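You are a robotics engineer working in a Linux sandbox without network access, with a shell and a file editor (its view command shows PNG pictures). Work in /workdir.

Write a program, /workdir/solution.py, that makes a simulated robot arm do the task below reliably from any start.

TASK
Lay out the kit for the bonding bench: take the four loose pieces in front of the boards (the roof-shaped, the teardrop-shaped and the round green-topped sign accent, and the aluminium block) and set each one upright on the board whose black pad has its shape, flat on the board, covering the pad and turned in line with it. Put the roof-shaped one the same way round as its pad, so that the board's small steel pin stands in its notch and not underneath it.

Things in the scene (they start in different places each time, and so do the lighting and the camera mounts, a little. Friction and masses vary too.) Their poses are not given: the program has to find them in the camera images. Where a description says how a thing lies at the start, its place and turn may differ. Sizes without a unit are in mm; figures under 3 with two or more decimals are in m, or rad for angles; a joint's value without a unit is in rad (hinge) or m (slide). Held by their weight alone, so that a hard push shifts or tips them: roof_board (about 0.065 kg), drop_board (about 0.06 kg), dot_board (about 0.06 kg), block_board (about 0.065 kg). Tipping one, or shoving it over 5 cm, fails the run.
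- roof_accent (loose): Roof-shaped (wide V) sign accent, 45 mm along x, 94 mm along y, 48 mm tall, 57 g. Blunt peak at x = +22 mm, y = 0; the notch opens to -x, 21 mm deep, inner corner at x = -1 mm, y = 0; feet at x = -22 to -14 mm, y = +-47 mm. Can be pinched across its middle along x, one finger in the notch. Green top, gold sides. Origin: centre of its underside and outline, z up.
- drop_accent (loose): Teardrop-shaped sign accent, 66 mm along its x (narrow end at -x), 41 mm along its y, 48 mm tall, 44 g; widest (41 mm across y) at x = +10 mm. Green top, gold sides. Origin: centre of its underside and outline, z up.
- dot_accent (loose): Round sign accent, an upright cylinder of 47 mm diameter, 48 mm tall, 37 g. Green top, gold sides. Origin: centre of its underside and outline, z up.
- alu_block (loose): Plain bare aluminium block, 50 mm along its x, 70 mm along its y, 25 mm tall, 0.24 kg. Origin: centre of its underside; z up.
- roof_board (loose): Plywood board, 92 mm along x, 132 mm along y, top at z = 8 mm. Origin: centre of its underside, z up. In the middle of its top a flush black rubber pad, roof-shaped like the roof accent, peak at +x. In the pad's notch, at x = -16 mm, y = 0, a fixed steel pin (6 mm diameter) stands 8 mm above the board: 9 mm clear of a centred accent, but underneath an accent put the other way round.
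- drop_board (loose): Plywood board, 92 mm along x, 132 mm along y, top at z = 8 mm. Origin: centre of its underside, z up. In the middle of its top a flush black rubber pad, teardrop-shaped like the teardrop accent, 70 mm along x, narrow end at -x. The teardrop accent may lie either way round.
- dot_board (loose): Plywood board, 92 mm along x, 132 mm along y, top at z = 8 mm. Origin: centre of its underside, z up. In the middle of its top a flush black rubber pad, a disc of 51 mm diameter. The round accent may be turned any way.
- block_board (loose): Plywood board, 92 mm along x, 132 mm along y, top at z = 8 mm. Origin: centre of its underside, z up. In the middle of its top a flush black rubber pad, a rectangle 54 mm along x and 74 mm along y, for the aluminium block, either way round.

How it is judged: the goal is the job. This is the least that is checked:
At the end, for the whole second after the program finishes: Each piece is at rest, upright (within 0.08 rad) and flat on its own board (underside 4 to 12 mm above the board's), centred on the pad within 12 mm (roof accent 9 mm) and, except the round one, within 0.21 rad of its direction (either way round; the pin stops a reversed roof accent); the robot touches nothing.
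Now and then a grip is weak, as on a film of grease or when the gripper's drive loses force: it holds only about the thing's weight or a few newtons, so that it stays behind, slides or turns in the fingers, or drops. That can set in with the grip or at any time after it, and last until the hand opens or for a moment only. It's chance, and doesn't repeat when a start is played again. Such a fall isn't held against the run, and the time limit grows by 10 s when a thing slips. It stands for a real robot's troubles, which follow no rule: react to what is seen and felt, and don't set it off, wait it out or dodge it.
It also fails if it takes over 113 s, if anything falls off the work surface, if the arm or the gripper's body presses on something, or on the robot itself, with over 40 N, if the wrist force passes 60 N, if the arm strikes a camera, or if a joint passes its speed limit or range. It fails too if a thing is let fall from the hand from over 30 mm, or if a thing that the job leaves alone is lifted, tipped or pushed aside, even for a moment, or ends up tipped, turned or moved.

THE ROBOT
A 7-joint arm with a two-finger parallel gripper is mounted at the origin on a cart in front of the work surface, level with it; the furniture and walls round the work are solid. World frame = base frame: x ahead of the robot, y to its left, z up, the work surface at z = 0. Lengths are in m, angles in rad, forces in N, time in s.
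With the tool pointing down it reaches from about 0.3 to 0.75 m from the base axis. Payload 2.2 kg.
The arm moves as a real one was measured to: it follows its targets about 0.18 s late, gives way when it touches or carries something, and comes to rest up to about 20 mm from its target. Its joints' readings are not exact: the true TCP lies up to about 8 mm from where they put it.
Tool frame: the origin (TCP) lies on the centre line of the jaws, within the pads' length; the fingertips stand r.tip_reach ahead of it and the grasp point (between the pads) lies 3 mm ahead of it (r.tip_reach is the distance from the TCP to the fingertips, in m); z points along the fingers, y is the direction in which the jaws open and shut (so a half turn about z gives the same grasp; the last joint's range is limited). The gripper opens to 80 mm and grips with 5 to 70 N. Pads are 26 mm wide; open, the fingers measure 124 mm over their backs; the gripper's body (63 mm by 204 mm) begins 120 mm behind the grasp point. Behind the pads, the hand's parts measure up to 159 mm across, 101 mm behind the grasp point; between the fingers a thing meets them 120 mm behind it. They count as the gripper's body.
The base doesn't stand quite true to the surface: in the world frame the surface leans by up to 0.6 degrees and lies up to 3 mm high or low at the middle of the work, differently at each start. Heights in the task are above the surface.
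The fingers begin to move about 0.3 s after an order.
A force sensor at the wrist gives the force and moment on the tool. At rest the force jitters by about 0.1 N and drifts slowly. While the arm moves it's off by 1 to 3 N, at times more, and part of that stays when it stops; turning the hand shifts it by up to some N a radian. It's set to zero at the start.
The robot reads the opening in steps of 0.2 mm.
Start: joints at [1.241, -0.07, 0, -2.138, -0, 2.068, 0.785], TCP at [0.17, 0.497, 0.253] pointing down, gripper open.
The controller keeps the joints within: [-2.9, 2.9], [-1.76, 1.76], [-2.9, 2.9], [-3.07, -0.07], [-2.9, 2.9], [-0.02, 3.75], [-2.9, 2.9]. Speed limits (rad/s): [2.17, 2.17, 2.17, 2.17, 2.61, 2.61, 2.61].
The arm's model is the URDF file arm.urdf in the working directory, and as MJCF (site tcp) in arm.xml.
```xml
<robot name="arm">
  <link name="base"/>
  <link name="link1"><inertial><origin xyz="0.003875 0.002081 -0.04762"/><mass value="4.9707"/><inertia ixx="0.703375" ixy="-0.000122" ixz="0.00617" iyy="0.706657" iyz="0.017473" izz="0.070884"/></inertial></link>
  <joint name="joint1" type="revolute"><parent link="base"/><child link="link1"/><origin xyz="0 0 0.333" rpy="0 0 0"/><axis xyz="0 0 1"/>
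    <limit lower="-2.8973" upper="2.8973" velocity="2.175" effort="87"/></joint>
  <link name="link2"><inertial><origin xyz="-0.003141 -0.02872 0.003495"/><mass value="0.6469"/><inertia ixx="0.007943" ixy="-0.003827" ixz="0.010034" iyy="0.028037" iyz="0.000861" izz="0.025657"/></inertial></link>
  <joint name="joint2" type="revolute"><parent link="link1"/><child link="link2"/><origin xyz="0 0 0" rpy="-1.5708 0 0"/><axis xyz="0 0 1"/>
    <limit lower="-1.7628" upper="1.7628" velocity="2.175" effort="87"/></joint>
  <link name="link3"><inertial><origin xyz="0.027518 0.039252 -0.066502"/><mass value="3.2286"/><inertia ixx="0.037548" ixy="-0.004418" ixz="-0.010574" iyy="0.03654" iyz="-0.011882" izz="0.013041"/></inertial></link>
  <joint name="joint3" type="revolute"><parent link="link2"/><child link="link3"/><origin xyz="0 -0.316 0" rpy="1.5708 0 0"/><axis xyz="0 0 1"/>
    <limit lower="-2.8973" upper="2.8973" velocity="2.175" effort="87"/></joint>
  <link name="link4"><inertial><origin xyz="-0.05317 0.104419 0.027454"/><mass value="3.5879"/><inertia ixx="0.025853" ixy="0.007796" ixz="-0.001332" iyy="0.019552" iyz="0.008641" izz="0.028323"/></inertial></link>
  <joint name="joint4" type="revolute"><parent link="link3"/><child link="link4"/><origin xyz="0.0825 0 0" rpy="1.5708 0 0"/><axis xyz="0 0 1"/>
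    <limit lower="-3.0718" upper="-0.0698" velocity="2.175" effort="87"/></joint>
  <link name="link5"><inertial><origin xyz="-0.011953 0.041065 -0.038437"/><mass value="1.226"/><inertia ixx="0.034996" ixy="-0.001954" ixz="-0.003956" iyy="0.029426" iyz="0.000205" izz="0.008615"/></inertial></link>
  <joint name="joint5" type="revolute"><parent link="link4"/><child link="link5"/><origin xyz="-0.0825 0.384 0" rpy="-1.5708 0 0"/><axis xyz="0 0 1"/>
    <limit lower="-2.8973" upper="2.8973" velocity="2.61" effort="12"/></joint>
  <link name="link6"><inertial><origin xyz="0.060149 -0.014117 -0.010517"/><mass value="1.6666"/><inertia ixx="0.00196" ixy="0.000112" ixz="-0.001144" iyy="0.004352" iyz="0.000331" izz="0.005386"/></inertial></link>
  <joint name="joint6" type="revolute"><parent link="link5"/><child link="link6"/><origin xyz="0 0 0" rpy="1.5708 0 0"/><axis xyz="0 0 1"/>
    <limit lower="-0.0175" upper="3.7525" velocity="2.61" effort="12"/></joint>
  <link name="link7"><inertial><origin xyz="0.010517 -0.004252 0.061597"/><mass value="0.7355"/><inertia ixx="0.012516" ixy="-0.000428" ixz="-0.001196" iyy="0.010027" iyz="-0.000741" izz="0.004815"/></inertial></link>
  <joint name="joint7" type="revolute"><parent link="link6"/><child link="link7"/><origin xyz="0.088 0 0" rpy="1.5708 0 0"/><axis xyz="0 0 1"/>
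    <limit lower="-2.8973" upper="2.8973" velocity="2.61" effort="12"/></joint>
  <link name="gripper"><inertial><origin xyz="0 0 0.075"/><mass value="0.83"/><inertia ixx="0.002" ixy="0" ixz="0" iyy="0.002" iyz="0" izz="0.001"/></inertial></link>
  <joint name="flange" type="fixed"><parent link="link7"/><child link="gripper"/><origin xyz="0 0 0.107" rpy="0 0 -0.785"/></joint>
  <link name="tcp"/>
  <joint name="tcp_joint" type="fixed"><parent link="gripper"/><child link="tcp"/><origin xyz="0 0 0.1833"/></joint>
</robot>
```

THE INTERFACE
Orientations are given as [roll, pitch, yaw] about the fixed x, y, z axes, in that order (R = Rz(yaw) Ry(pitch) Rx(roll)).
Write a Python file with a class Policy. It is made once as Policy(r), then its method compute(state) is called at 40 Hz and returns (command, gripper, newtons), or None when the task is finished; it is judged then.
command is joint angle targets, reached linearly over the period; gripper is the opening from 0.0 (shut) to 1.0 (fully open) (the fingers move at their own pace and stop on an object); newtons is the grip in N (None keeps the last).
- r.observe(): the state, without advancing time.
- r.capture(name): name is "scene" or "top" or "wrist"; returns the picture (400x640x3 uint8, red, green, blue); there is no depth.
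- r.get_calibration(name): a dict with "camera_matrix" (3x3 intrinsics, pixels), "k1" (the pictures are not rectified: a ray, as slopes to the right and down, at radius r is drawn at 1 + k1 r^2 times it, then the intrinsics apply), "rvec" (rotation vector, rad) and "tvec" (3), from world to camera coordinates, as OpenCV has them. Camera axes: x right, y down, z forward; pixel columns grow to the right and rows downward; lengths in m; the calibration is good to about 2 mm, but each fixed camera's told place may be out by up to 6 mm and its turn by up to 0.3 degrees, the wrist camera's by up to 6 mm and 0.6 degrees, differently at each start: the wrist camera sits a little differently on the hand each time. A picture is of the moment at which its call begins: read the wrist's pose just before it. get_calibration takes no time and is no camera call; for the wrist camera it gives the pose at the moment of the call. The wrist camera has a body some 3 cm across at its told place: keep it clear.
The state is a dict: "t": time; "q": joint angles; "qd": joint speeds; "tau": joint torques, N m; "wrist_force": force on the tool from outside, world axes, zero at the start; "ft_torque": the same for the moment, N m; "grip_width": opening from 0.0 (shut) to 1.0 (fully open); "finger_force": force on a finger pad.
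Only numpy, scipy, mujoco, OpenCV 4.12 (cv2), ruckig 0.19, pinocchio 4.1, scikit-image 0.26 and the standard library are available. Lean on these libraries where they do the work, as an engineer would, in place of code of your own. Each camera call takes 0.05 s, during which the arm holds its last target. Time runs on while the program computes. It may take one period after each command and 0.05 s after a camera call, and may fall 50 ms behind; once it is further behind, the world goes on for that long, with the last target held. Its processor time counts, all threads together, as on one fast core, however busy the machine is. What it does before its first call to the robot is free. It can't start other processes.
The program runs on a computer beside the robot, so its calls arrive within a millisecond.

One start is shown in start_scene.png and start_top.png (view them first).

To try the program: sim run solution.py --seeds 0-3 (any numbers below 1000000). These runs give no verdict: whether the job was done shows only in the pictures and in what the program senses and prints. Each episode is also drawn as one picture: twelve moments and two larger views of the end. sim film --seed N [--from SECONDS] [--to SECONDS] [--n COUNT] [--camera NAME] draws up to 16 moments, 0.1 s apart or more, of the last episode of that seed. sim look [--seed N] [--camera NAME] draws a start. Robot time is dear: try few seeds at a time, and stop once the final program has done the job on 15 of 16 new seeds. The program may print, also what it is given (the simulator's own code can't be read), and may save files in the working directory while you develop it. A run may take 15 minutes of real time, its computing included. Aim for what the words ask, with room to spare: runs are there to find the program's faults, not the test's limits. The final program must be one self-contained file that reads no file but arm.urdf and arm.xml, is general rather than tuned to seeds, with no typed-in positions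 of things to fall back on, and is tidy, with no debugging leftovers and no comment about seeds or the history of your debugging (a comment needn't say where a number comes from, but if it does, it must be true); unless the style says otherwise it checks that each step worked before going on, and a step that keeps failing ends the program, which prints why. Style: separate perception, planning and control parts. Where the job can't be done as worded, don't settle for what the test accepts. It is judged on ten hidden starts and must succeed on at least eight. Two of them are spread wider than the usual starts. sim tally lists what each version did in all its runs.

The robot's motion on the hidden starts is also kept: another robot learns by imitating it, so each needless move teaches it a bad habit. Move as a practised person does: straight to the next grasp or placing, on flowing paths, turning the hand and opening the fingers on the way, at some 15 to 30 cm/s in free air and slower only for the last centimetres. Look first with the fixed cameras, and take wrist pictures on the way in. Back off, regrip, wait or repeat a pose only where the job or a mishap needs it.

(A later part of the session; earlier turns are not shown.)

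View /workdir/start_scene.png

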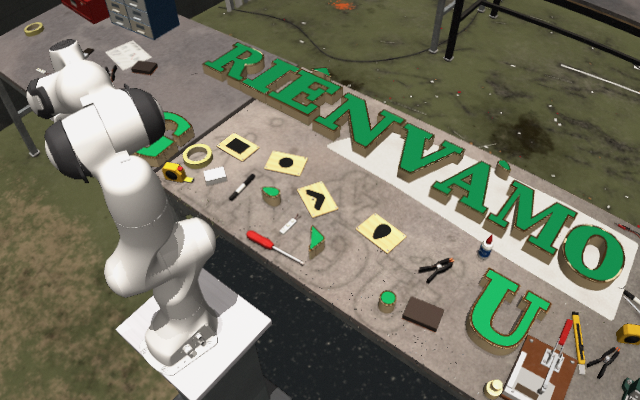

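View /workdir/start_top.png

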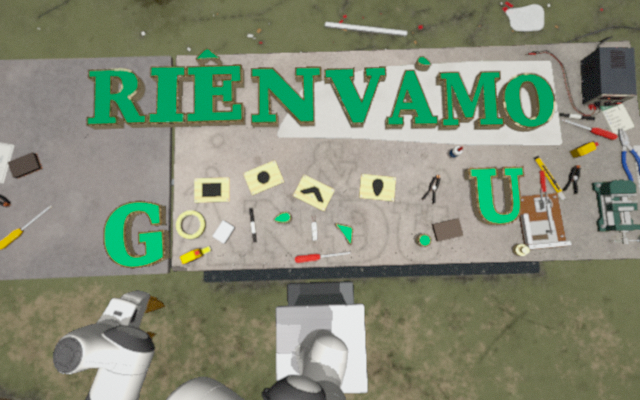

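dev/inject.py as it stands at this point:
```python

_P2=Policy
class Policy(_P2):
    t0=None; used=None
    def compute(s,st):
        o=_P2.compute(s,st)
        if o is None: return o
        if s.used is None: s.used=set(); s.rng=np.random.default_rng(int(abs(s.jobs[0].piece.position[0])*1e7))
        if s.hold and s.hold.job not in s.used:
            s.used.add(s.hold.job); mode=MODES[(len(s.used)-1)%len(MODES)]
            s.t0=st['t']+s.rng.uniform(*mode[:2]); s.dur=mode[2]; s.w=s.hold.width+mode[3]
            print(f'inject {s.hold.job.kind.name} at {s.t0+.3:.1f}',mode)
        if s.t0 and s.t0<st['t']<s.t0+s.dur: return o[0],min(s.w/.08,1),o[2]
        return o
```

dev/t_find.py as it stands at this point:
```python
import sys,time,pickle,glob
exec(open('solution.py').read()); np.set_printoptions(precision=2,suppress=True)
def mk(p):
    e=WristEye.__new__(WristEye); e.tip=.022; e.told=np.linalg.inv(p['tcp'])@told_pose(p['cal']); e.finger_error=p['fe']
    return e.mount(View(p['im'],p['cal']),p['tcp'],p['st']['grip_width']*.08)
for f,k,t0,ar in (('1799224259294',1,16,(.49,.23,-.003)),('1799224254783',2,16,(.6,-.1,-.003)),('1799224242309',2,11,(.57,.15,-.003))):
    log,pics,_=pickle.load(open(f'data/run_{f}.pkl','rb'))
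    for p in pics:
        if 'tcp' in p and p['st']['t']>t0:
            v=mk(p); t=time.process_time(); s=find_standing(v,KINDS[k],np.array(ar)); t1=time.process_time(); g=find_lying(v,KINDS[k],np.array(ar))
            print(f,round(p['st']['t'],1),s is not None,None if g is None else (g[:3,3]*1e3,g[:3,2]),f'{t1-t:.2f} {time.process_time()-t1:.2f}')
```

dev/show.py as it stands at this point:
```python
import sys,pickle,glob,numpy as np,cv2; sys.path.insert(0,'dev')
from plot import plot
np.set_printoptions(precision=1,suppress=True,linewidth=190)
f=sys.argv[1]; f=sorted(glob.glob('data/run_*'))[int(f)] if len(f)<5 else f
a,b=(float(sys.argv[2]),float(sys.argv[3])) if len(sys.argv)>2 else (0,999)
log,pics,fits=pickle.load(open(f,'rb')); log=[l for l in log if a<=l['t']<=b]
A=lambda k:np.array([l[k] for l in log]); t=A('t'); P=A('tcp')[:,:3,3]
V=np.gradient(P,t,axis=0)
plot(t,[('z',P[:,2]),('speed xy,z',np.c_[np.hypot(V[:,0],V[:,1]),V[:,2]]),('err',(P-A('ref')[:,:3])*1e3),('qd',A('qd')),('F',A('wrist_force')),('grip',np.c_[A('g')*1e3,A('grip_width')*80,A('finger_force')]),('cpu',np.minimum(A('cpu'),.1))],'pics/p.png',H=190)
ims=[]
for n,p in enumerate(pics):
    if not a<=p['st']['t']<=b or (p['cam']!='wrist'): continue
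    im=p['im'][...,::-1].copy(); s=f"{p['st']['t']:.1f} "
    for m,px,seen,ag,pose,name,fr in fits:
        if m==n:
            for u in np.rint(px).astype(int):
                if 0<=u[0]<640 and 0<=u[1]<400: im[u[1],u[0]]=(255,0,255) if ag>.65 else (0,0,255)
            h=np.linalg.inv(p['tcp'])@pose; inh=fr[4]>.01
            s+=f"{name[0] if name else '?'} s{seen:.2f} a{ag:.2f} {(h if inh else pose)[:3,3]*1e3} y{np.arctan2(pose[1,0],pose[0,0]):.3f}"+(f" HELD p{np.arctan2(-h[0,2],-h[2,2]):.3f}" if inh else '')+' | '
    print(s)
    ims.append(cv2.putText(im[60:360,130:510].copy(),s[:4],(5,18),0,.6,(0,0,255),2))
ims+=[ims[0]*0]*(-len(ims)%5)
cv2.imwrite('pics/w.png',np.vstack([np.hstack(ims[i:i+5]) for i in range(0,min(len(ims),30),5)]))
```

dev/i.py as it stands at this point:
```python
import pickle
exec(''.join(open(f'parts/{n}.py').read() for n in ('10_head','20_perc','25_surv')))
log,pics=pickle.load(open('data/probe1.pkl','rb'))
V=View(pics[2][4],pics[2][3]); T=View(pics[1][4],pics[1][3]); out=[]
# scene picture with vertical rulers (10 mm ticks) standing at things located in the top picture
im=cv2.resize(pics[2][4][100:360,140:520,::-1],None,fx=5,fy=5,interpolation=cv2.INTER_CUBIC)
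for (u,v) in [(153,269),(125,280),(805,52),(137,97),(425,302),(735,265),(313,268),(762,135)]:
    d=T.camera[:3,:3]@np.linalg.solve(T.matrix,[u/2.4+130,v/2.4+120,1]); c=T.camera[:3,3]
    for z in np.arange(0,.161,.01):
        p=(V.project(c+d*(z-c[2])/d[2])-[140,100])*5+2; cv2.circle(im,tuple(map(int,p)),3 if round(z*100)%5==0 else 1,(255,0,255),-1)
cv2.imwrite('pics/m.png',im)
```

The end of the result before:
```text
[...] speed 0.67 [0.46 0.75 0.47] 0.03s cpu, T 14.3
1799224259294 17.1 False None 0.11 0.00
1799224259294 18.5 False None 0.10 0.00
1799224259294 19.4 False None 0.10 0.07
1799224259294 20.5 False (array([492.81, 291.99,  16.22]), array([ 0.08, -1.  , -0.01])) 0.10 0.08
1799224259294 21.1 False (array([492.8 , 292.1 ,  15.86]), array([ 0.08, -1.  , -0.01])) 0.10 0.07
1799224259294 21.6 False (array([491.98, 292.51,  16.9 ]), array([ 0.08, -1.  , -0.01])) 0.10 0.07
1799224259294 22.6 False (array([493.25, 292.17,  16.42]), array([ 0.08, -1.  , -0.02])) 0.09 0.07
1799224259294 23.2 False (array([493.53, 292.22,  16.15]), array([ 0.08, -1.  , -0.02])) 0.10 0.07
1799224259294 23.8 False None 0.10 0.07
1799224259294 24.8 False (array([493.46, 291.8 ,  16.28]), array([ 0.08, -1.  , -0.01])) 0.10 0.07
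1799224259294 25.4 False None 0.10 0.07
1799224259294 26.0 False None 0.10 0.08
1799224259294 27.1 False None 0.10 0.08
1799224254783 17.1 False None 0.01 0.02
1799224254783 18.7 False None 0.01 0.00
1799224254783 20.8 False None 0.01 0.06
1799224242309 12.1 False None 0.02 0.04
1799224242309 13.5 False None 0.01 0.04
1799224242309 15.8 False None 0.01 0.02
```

```bash
cd /workdir; sed -i 's/if s.hold and s.hold.job not in s.used:/if s.hold and s.hold.job not in s.used and s.hold.job.kind.name[:4] in WHO:/' dev/inject.py; (cat dev/traced.py; echo 'WHO=("roof","tear","roun"); MODES=[(.7,1.2,.25,.007)]'; cat dev/inject.py) > dev/faults.py; sim run dev/faults.py --seeds 10-12
```

```text
seed 10: ran (75.28 s, 1.58 s of it while the program computed)
  peaks (forces smoothed over 0.04 s; joint_speed as a share of its limit): {'wrist_N': 5.31, 'joint_speed': 0.63}
  printed:
    inject teardrop accent at 10.1 (0.7, 1.2, 0.25, 0.007)
    10.3 s: the teardrop accent is not in the fingers as it should be.
    inject round accent at 19.3 (0.7, 1.2, 0.25, 0.007)
    19.6 s: the round accent is not in the fingers as it should be.
    inject roof accent at 29.0 (0.7, 1.2, 0.25, 0.007)
    29.5 s: the roof accent slipped out of the fingers.
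    /workdir/data/run_1799224748012.pkl
    mount [-1.9 -3.7  0.8] 3
    roof  True 3 [ 1.9 -0.  -0.8] 0.009 | teard True 3 [ 1.1 -0.1 -1.5] 0.003 | round True 2 [ 0.  -2.4 -1.6] 0.0 | alumi True 1 [2.3 0.3 0.5] -0.003 | 
seed 11: ran (18.34 s, 0.52 s of it while the program computed)
  peaks (forces smoothed over 0.04 s; joint_speed as a share of its limit): {'wrist_N': 4.44, 'joint_speed': 0.52}
  printed:
    inject round accent at 10.2 (0.7, 1.2, 0.25, 0.007)
    10.7 s: the round accent slipped out of the fingers.
    Giving up: the round accent is lost, or lies in a way that the fingers cannot take it.
    /workdir/data/run_1799224683596.pkl
    mount [-3.4  2.   0.6] 3
    roof  False 0 [ -87.1 -272.9   -8. ] -2.968 | teard False 0 [-86.7 349.4 -17.2] -2.721 | round False 1 [-82.5  90.6 -14.2] 0.0 | alumi True 1 [ 1.8 -0.6  0.6] 0.006 | 
seed 12: ran (13.27 s, 1.15 s of it while the program computed)
  peaks (forces smoothed over 0.04 s; joint_speed as a share of its limit): {'wrist_N': 2.03, 'joint_speed': 0.56}
  printed:
    inject roof accent at 4.7 (0.7, 1.2, 0.25, 0.007)
    5.0 s: the roof accent is not in the fingers as it should be.
    Giving up: the roof accent is lost, or lies in a way that the fingers cannot take it.
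    /workdir/data/run_1799224672173.pkl
    mount [ 3.1 -0.4 -5.6] 3
    roof  False 1 [-141.6   30.    -8. ] -0.337 | teard False 0 [-75.8 549.2 -13. ] -1.638 | round False 0 [ -33.1 -427.8   -8. ] 0.0 | alumi False 0 [-333.2 -289.8   -8. ] -0.594 | 
seed 10 drawn, picture: /workdir/pics/film_20_10.png
seed 11 drawn, picture: /workdir/pics/film_20_11.png
seed 12 drawn, picture: /workdir/pics/film_20_12.png
3 run
```

```bash
cd /workdir; python3 - <<'E'
import pickle,cv2,numpy as np
ims=[]
for f,t0 in (('1799224683596',10.8),('1799224672173',5.1)):
    log,pics,_=pickle.load(open(f'data/run_{f}.pkl','rb'))
    ims+=[cv2.putText(p['im'][...,::-1].copy(),f"{p['st']['t']:.1f}",(5,18),0,.6,(0,0,255),2) for p in pics if p['st']['t']>t0 and p['cam']!='top'][:6]
cv2.imwrite('pics/m.png',np.vstack([np.hstack(ims[i:i+3]) for i in range(0,12,3)]))
E
python3 dev/show.py data/run_1799224748012.pkl 29.6 64 | cut -c1-150
```

View /workdir/pics/m.png

View /workdir/pics/w.png

View /workdir/pics/p.png

```text
30.5 roun s0.84 a1.00 [ 591.4 -317.8    4.4] y-0.039 | Broun s0.43 a0.98 [ 591.4 -315.4   -1.9] y2.957 | roof s1.00 a0.28 [ 707.6 -174.    -3. ] y-1.0
32.9 roof s1.00 a0.91 [ 11.   11.  117.2] y2.585 HELD p-1.082 | Broof s0.79 a0.98 [ 675.1 -109.8   -4.9] y-0.368 | 
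33.7 roof s1.00 a0.93 [52.4 14.1 96.7] y2.584 HELD p-0.643 | Broof s0.50 a0.89 [ 674.9 -110.9   -4.5] y-0.355 | 
34.8 roof s0.76 a0.95 [ 5.3 13.1 45. ] y2.603 HELD p-0.617 | Broof s0.69 a0.72 [ 673.6 -108.8   -3.4] y-0.357 | 
35.1 roof s0.77 a0.95 [ 6.5 12.  45. ] y2.615 HELD p-0.617 | Broof s0.68 a0.77 [ 674.3 -109.2   -3.2] y-0.357 | 
45.3 roof s0.79 a0.96 [ 553.4 -140.5   -2.8] y2.056 | Broof s0.93 a0.96 [ 672.7 -110.1   -4.1] y-0.371 | 
45.6 roof s0.74 a1.00 [ 552.8 -140.5   -4.2] y2.055 | Broof s0.94 a0.98 [ 672.6 -110.1   -4.4] y-0.372 | 
46.7 roof s0.52 a1.00 [-1.1  6.4 39.1] y2.007 HELD p0.001 | Broof s0.84 a0.86 [ 672.1 -108.1   -2.7] y-0.371 | 
47.1 roof s0.52 a1.00 [-1.1  6.4 39.1] y2.007 HELD p0.001 | Broof s0.86 a0.87 [ 672.3 -108.6   -2.9] y-0.371 | 
47.8 roof s0.52 a1.00 [-1.   6.5 39.1] y1.466 HELD p0.001 | Broof s0.97 a0.96 [ 672.  -107.8   -4.4] y-0.370 | 
48.4 roof s0.52 a1.00 [-1.   6.5 39.1] y0.728 HELD p0.001 | Broof s0.81 a0.98 [ 672.4 -105.8   -4.6] y-0.371 | 
49.2 roof s0.52 a1.00 [-0.9  6.6 39. ] y-0.344 HELD p0.001 | Broof s0.42 a0.97 [ 673.3 -105.1   -4.5] y-0.367 | 
51.0 roof s1.00 a1.00 [ 675.1 -105.1    3.1] y-0.377 | Broof s0.35 a0.93 [ 673.2 -105.    -4.1] y-0.368 | 
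54.1 tear s1.00 a1.00 [-7.7  7.4 96.1] y-2.631 HELD p-1.235 | 
55.0 tear s1.00 a1.00 [33.5  6.6 85.8] y-2.620 HELD p-0.805 | 
56.0 tear s0.77 a1.00 [-18.1  -1.   32.5] y-2.620 HELD p-0.783 | 
56.4 tear s0.80 a1.00 [-18.2  -1.2  33.1] y-2.626 HELD p-0.783 |
```

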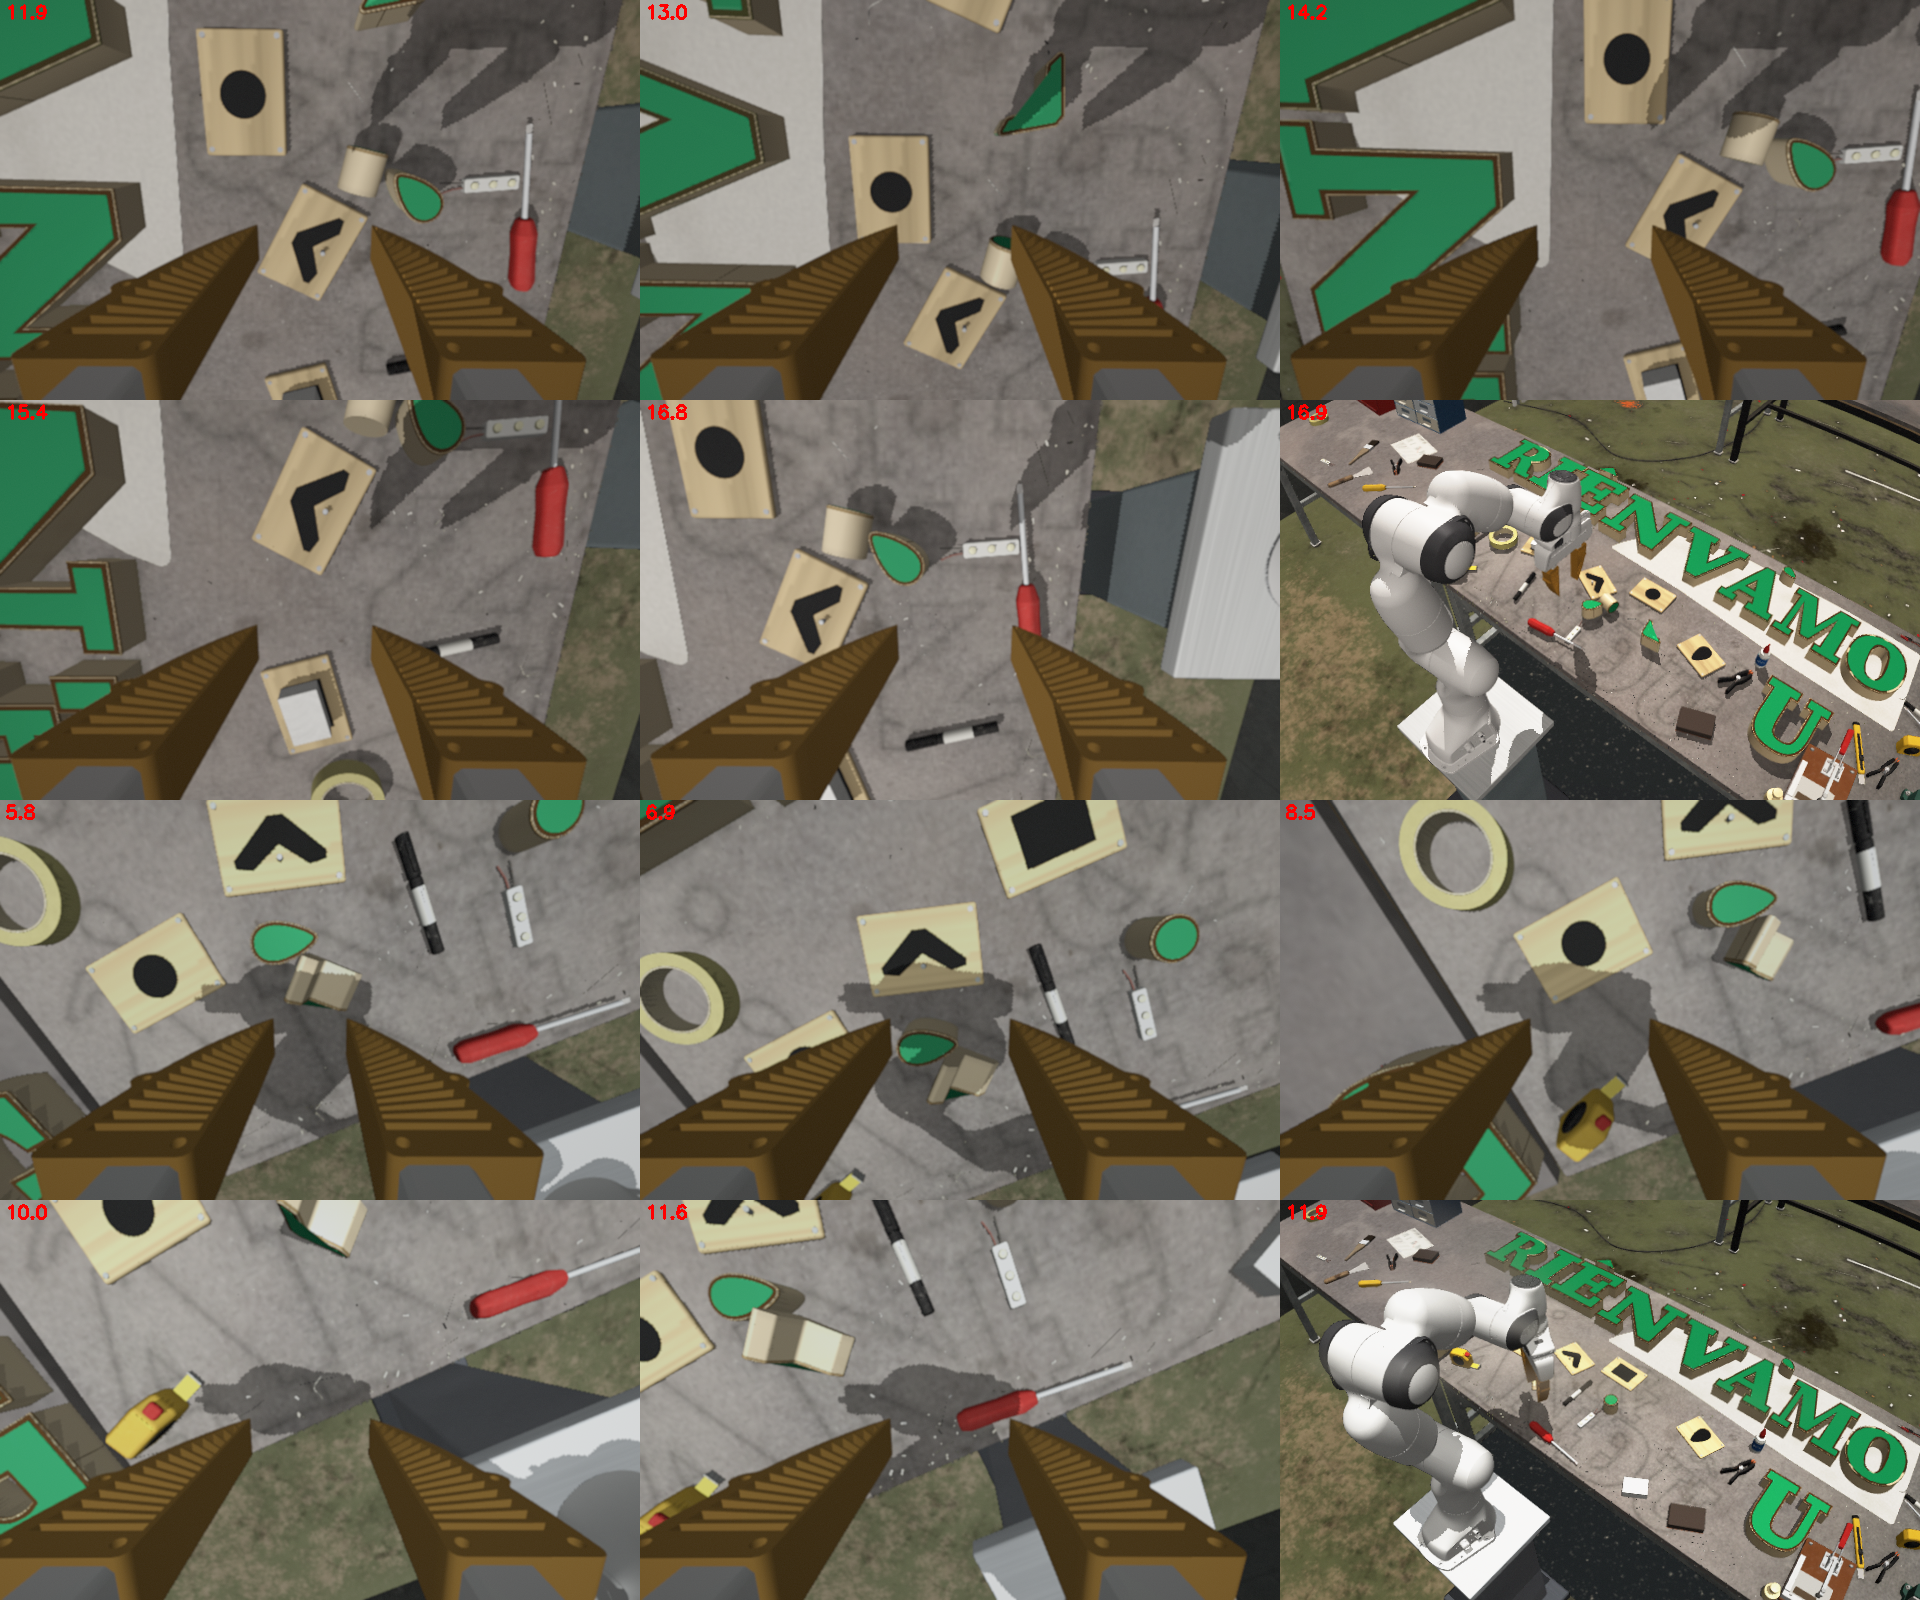

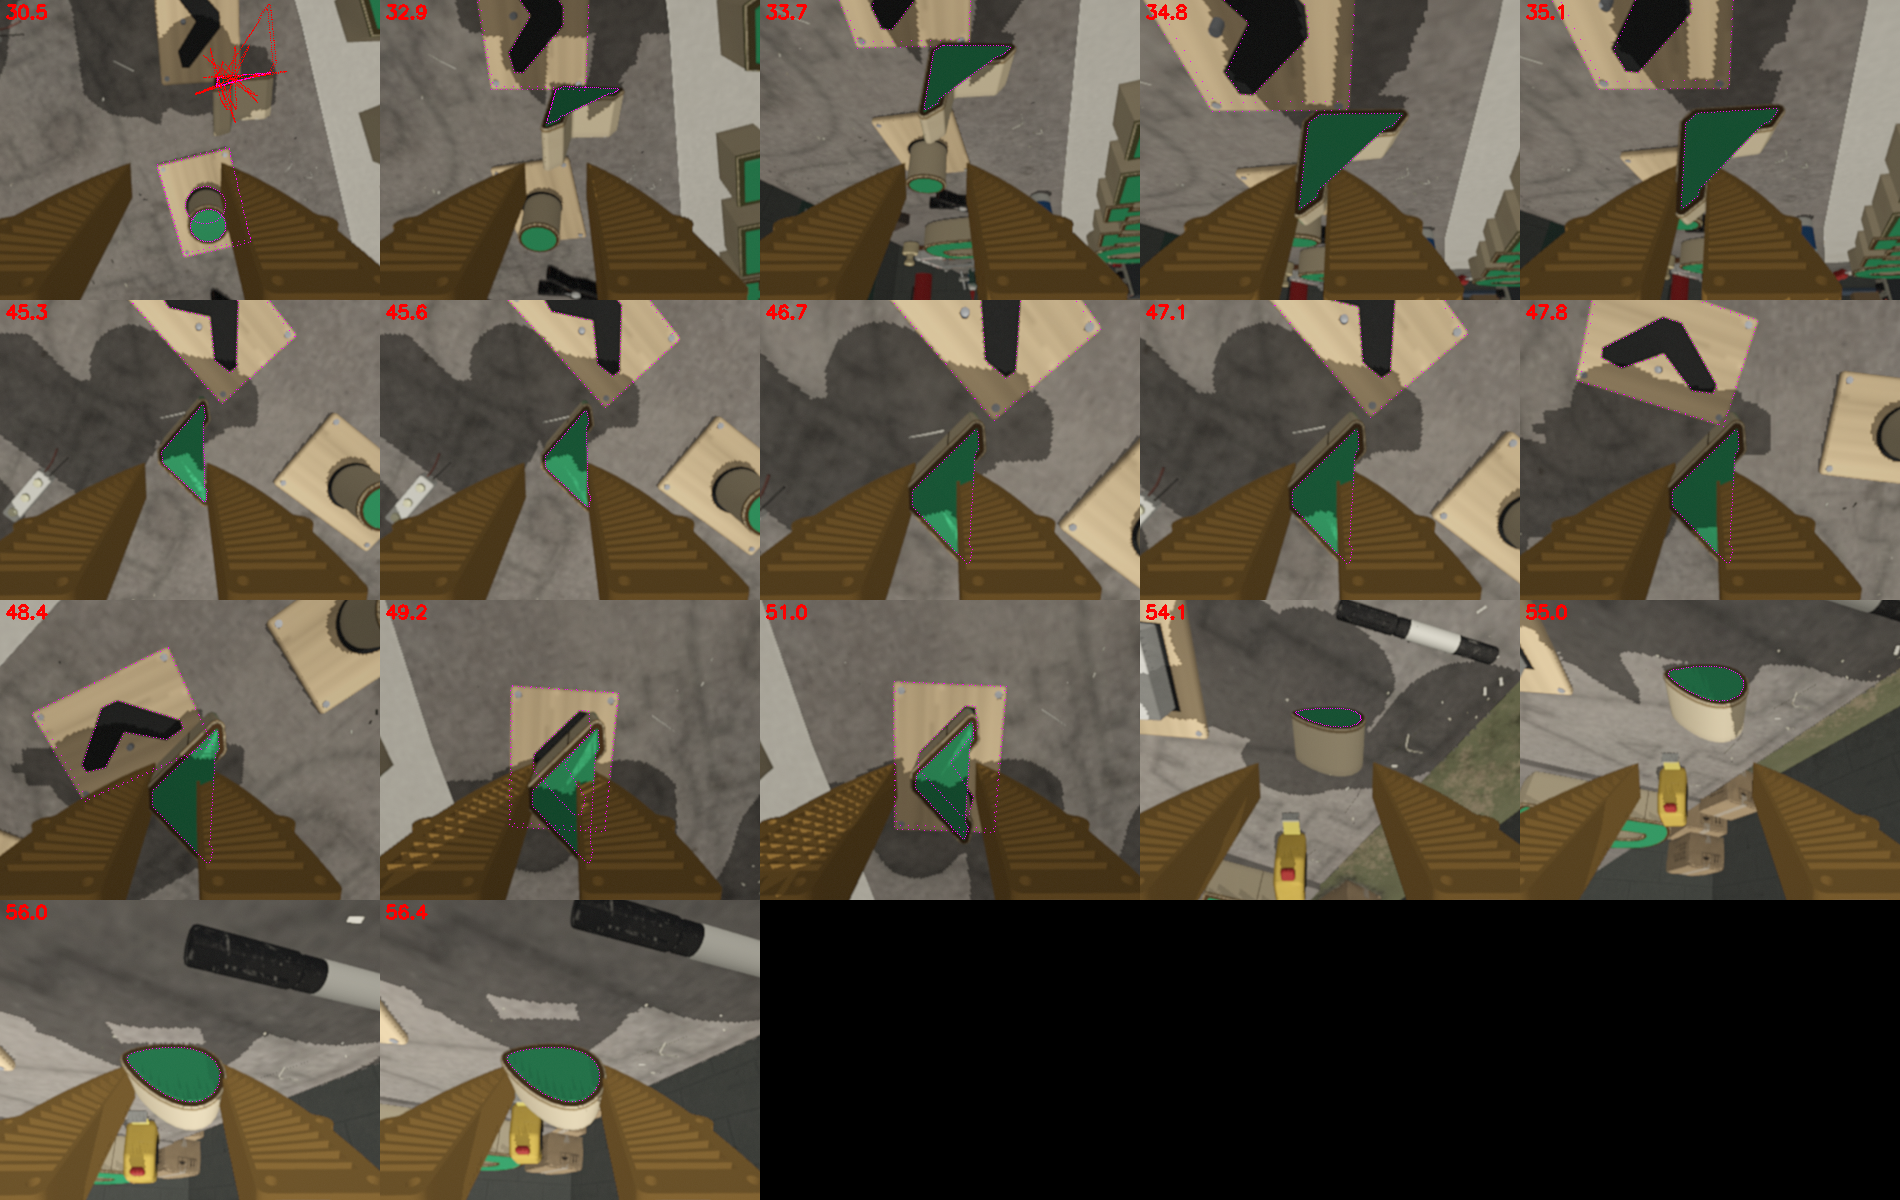

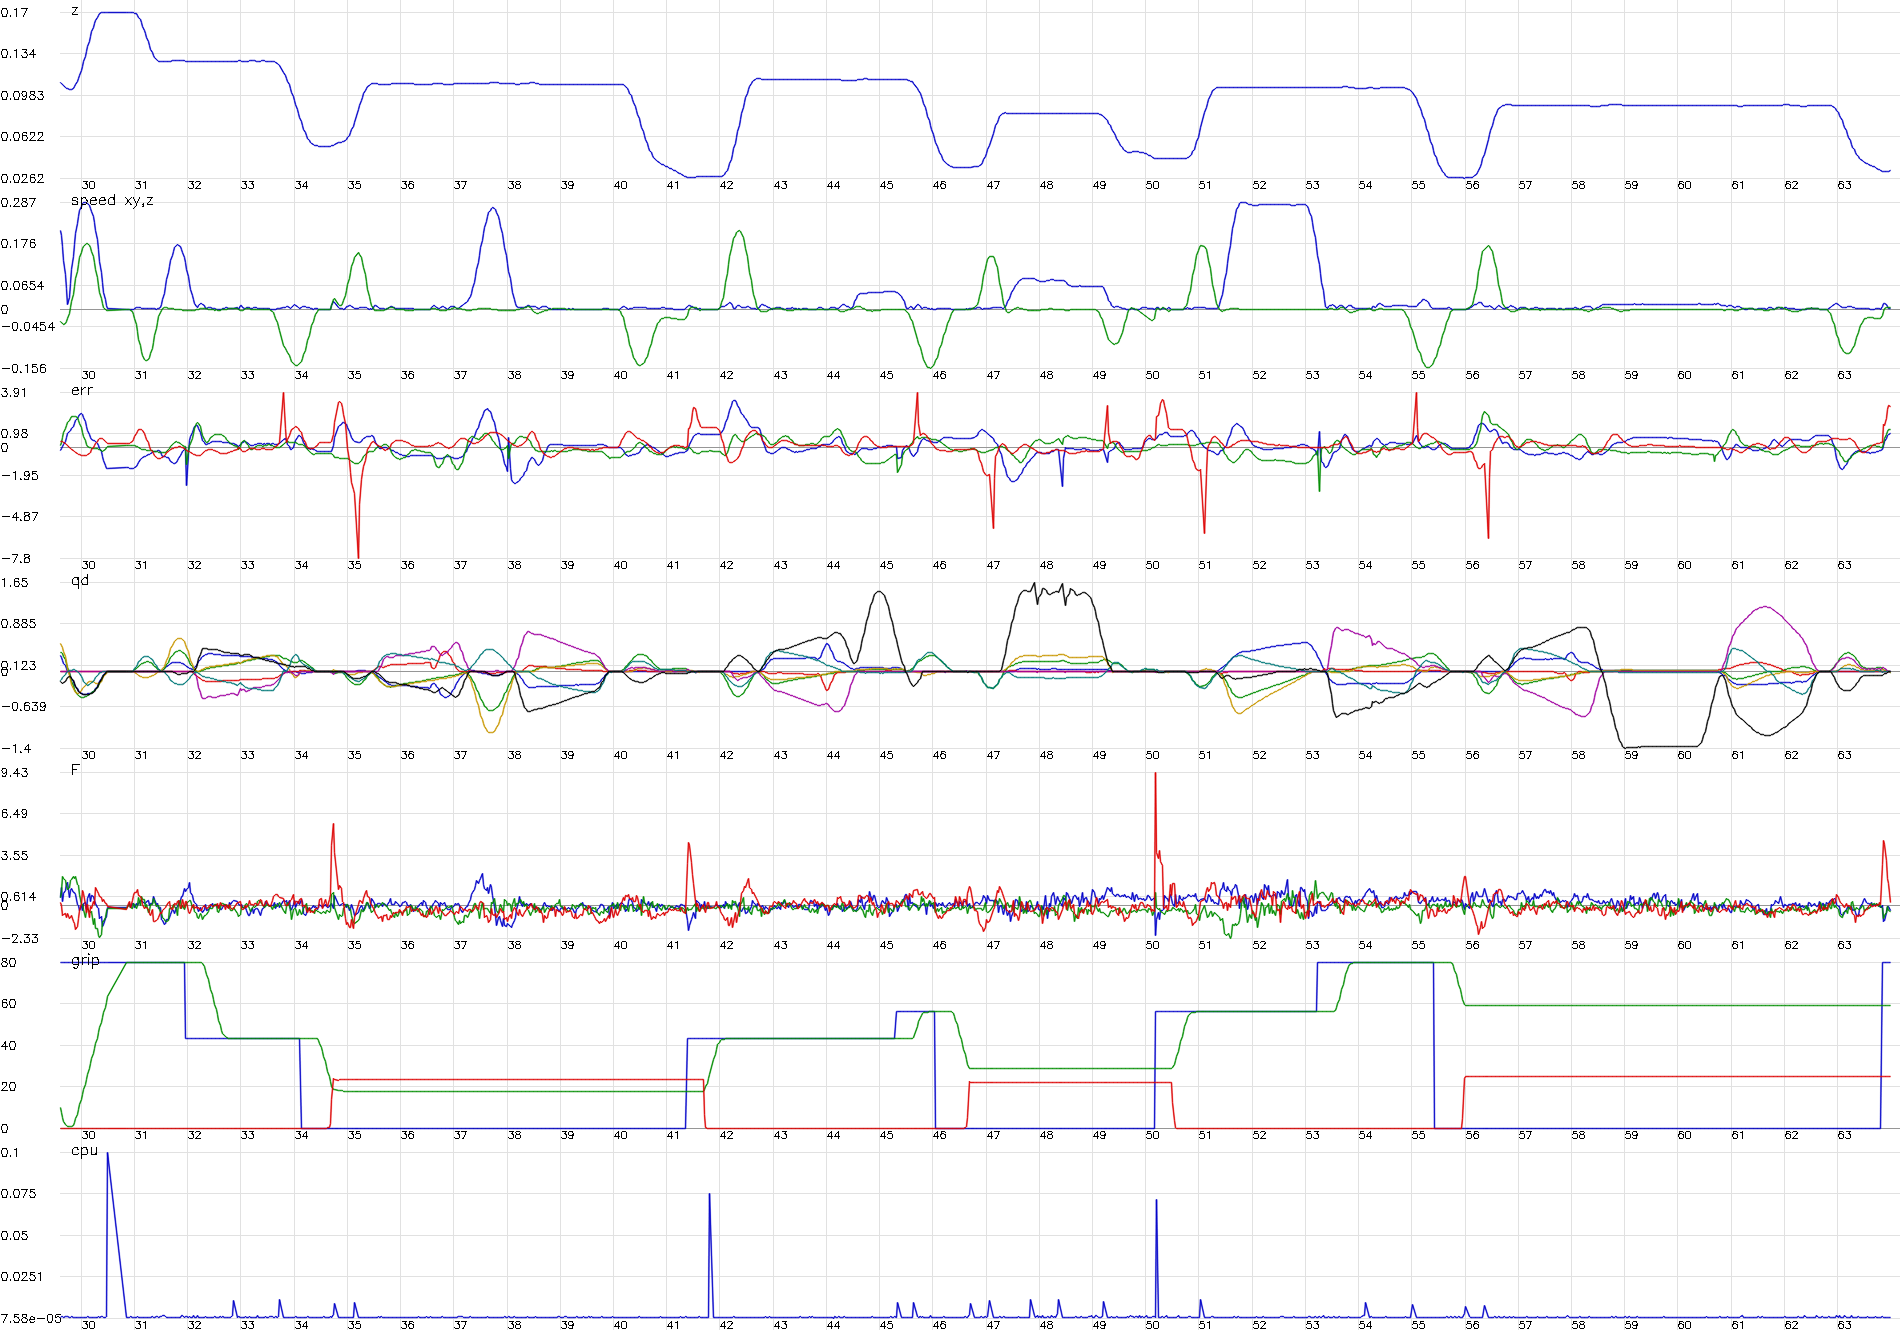

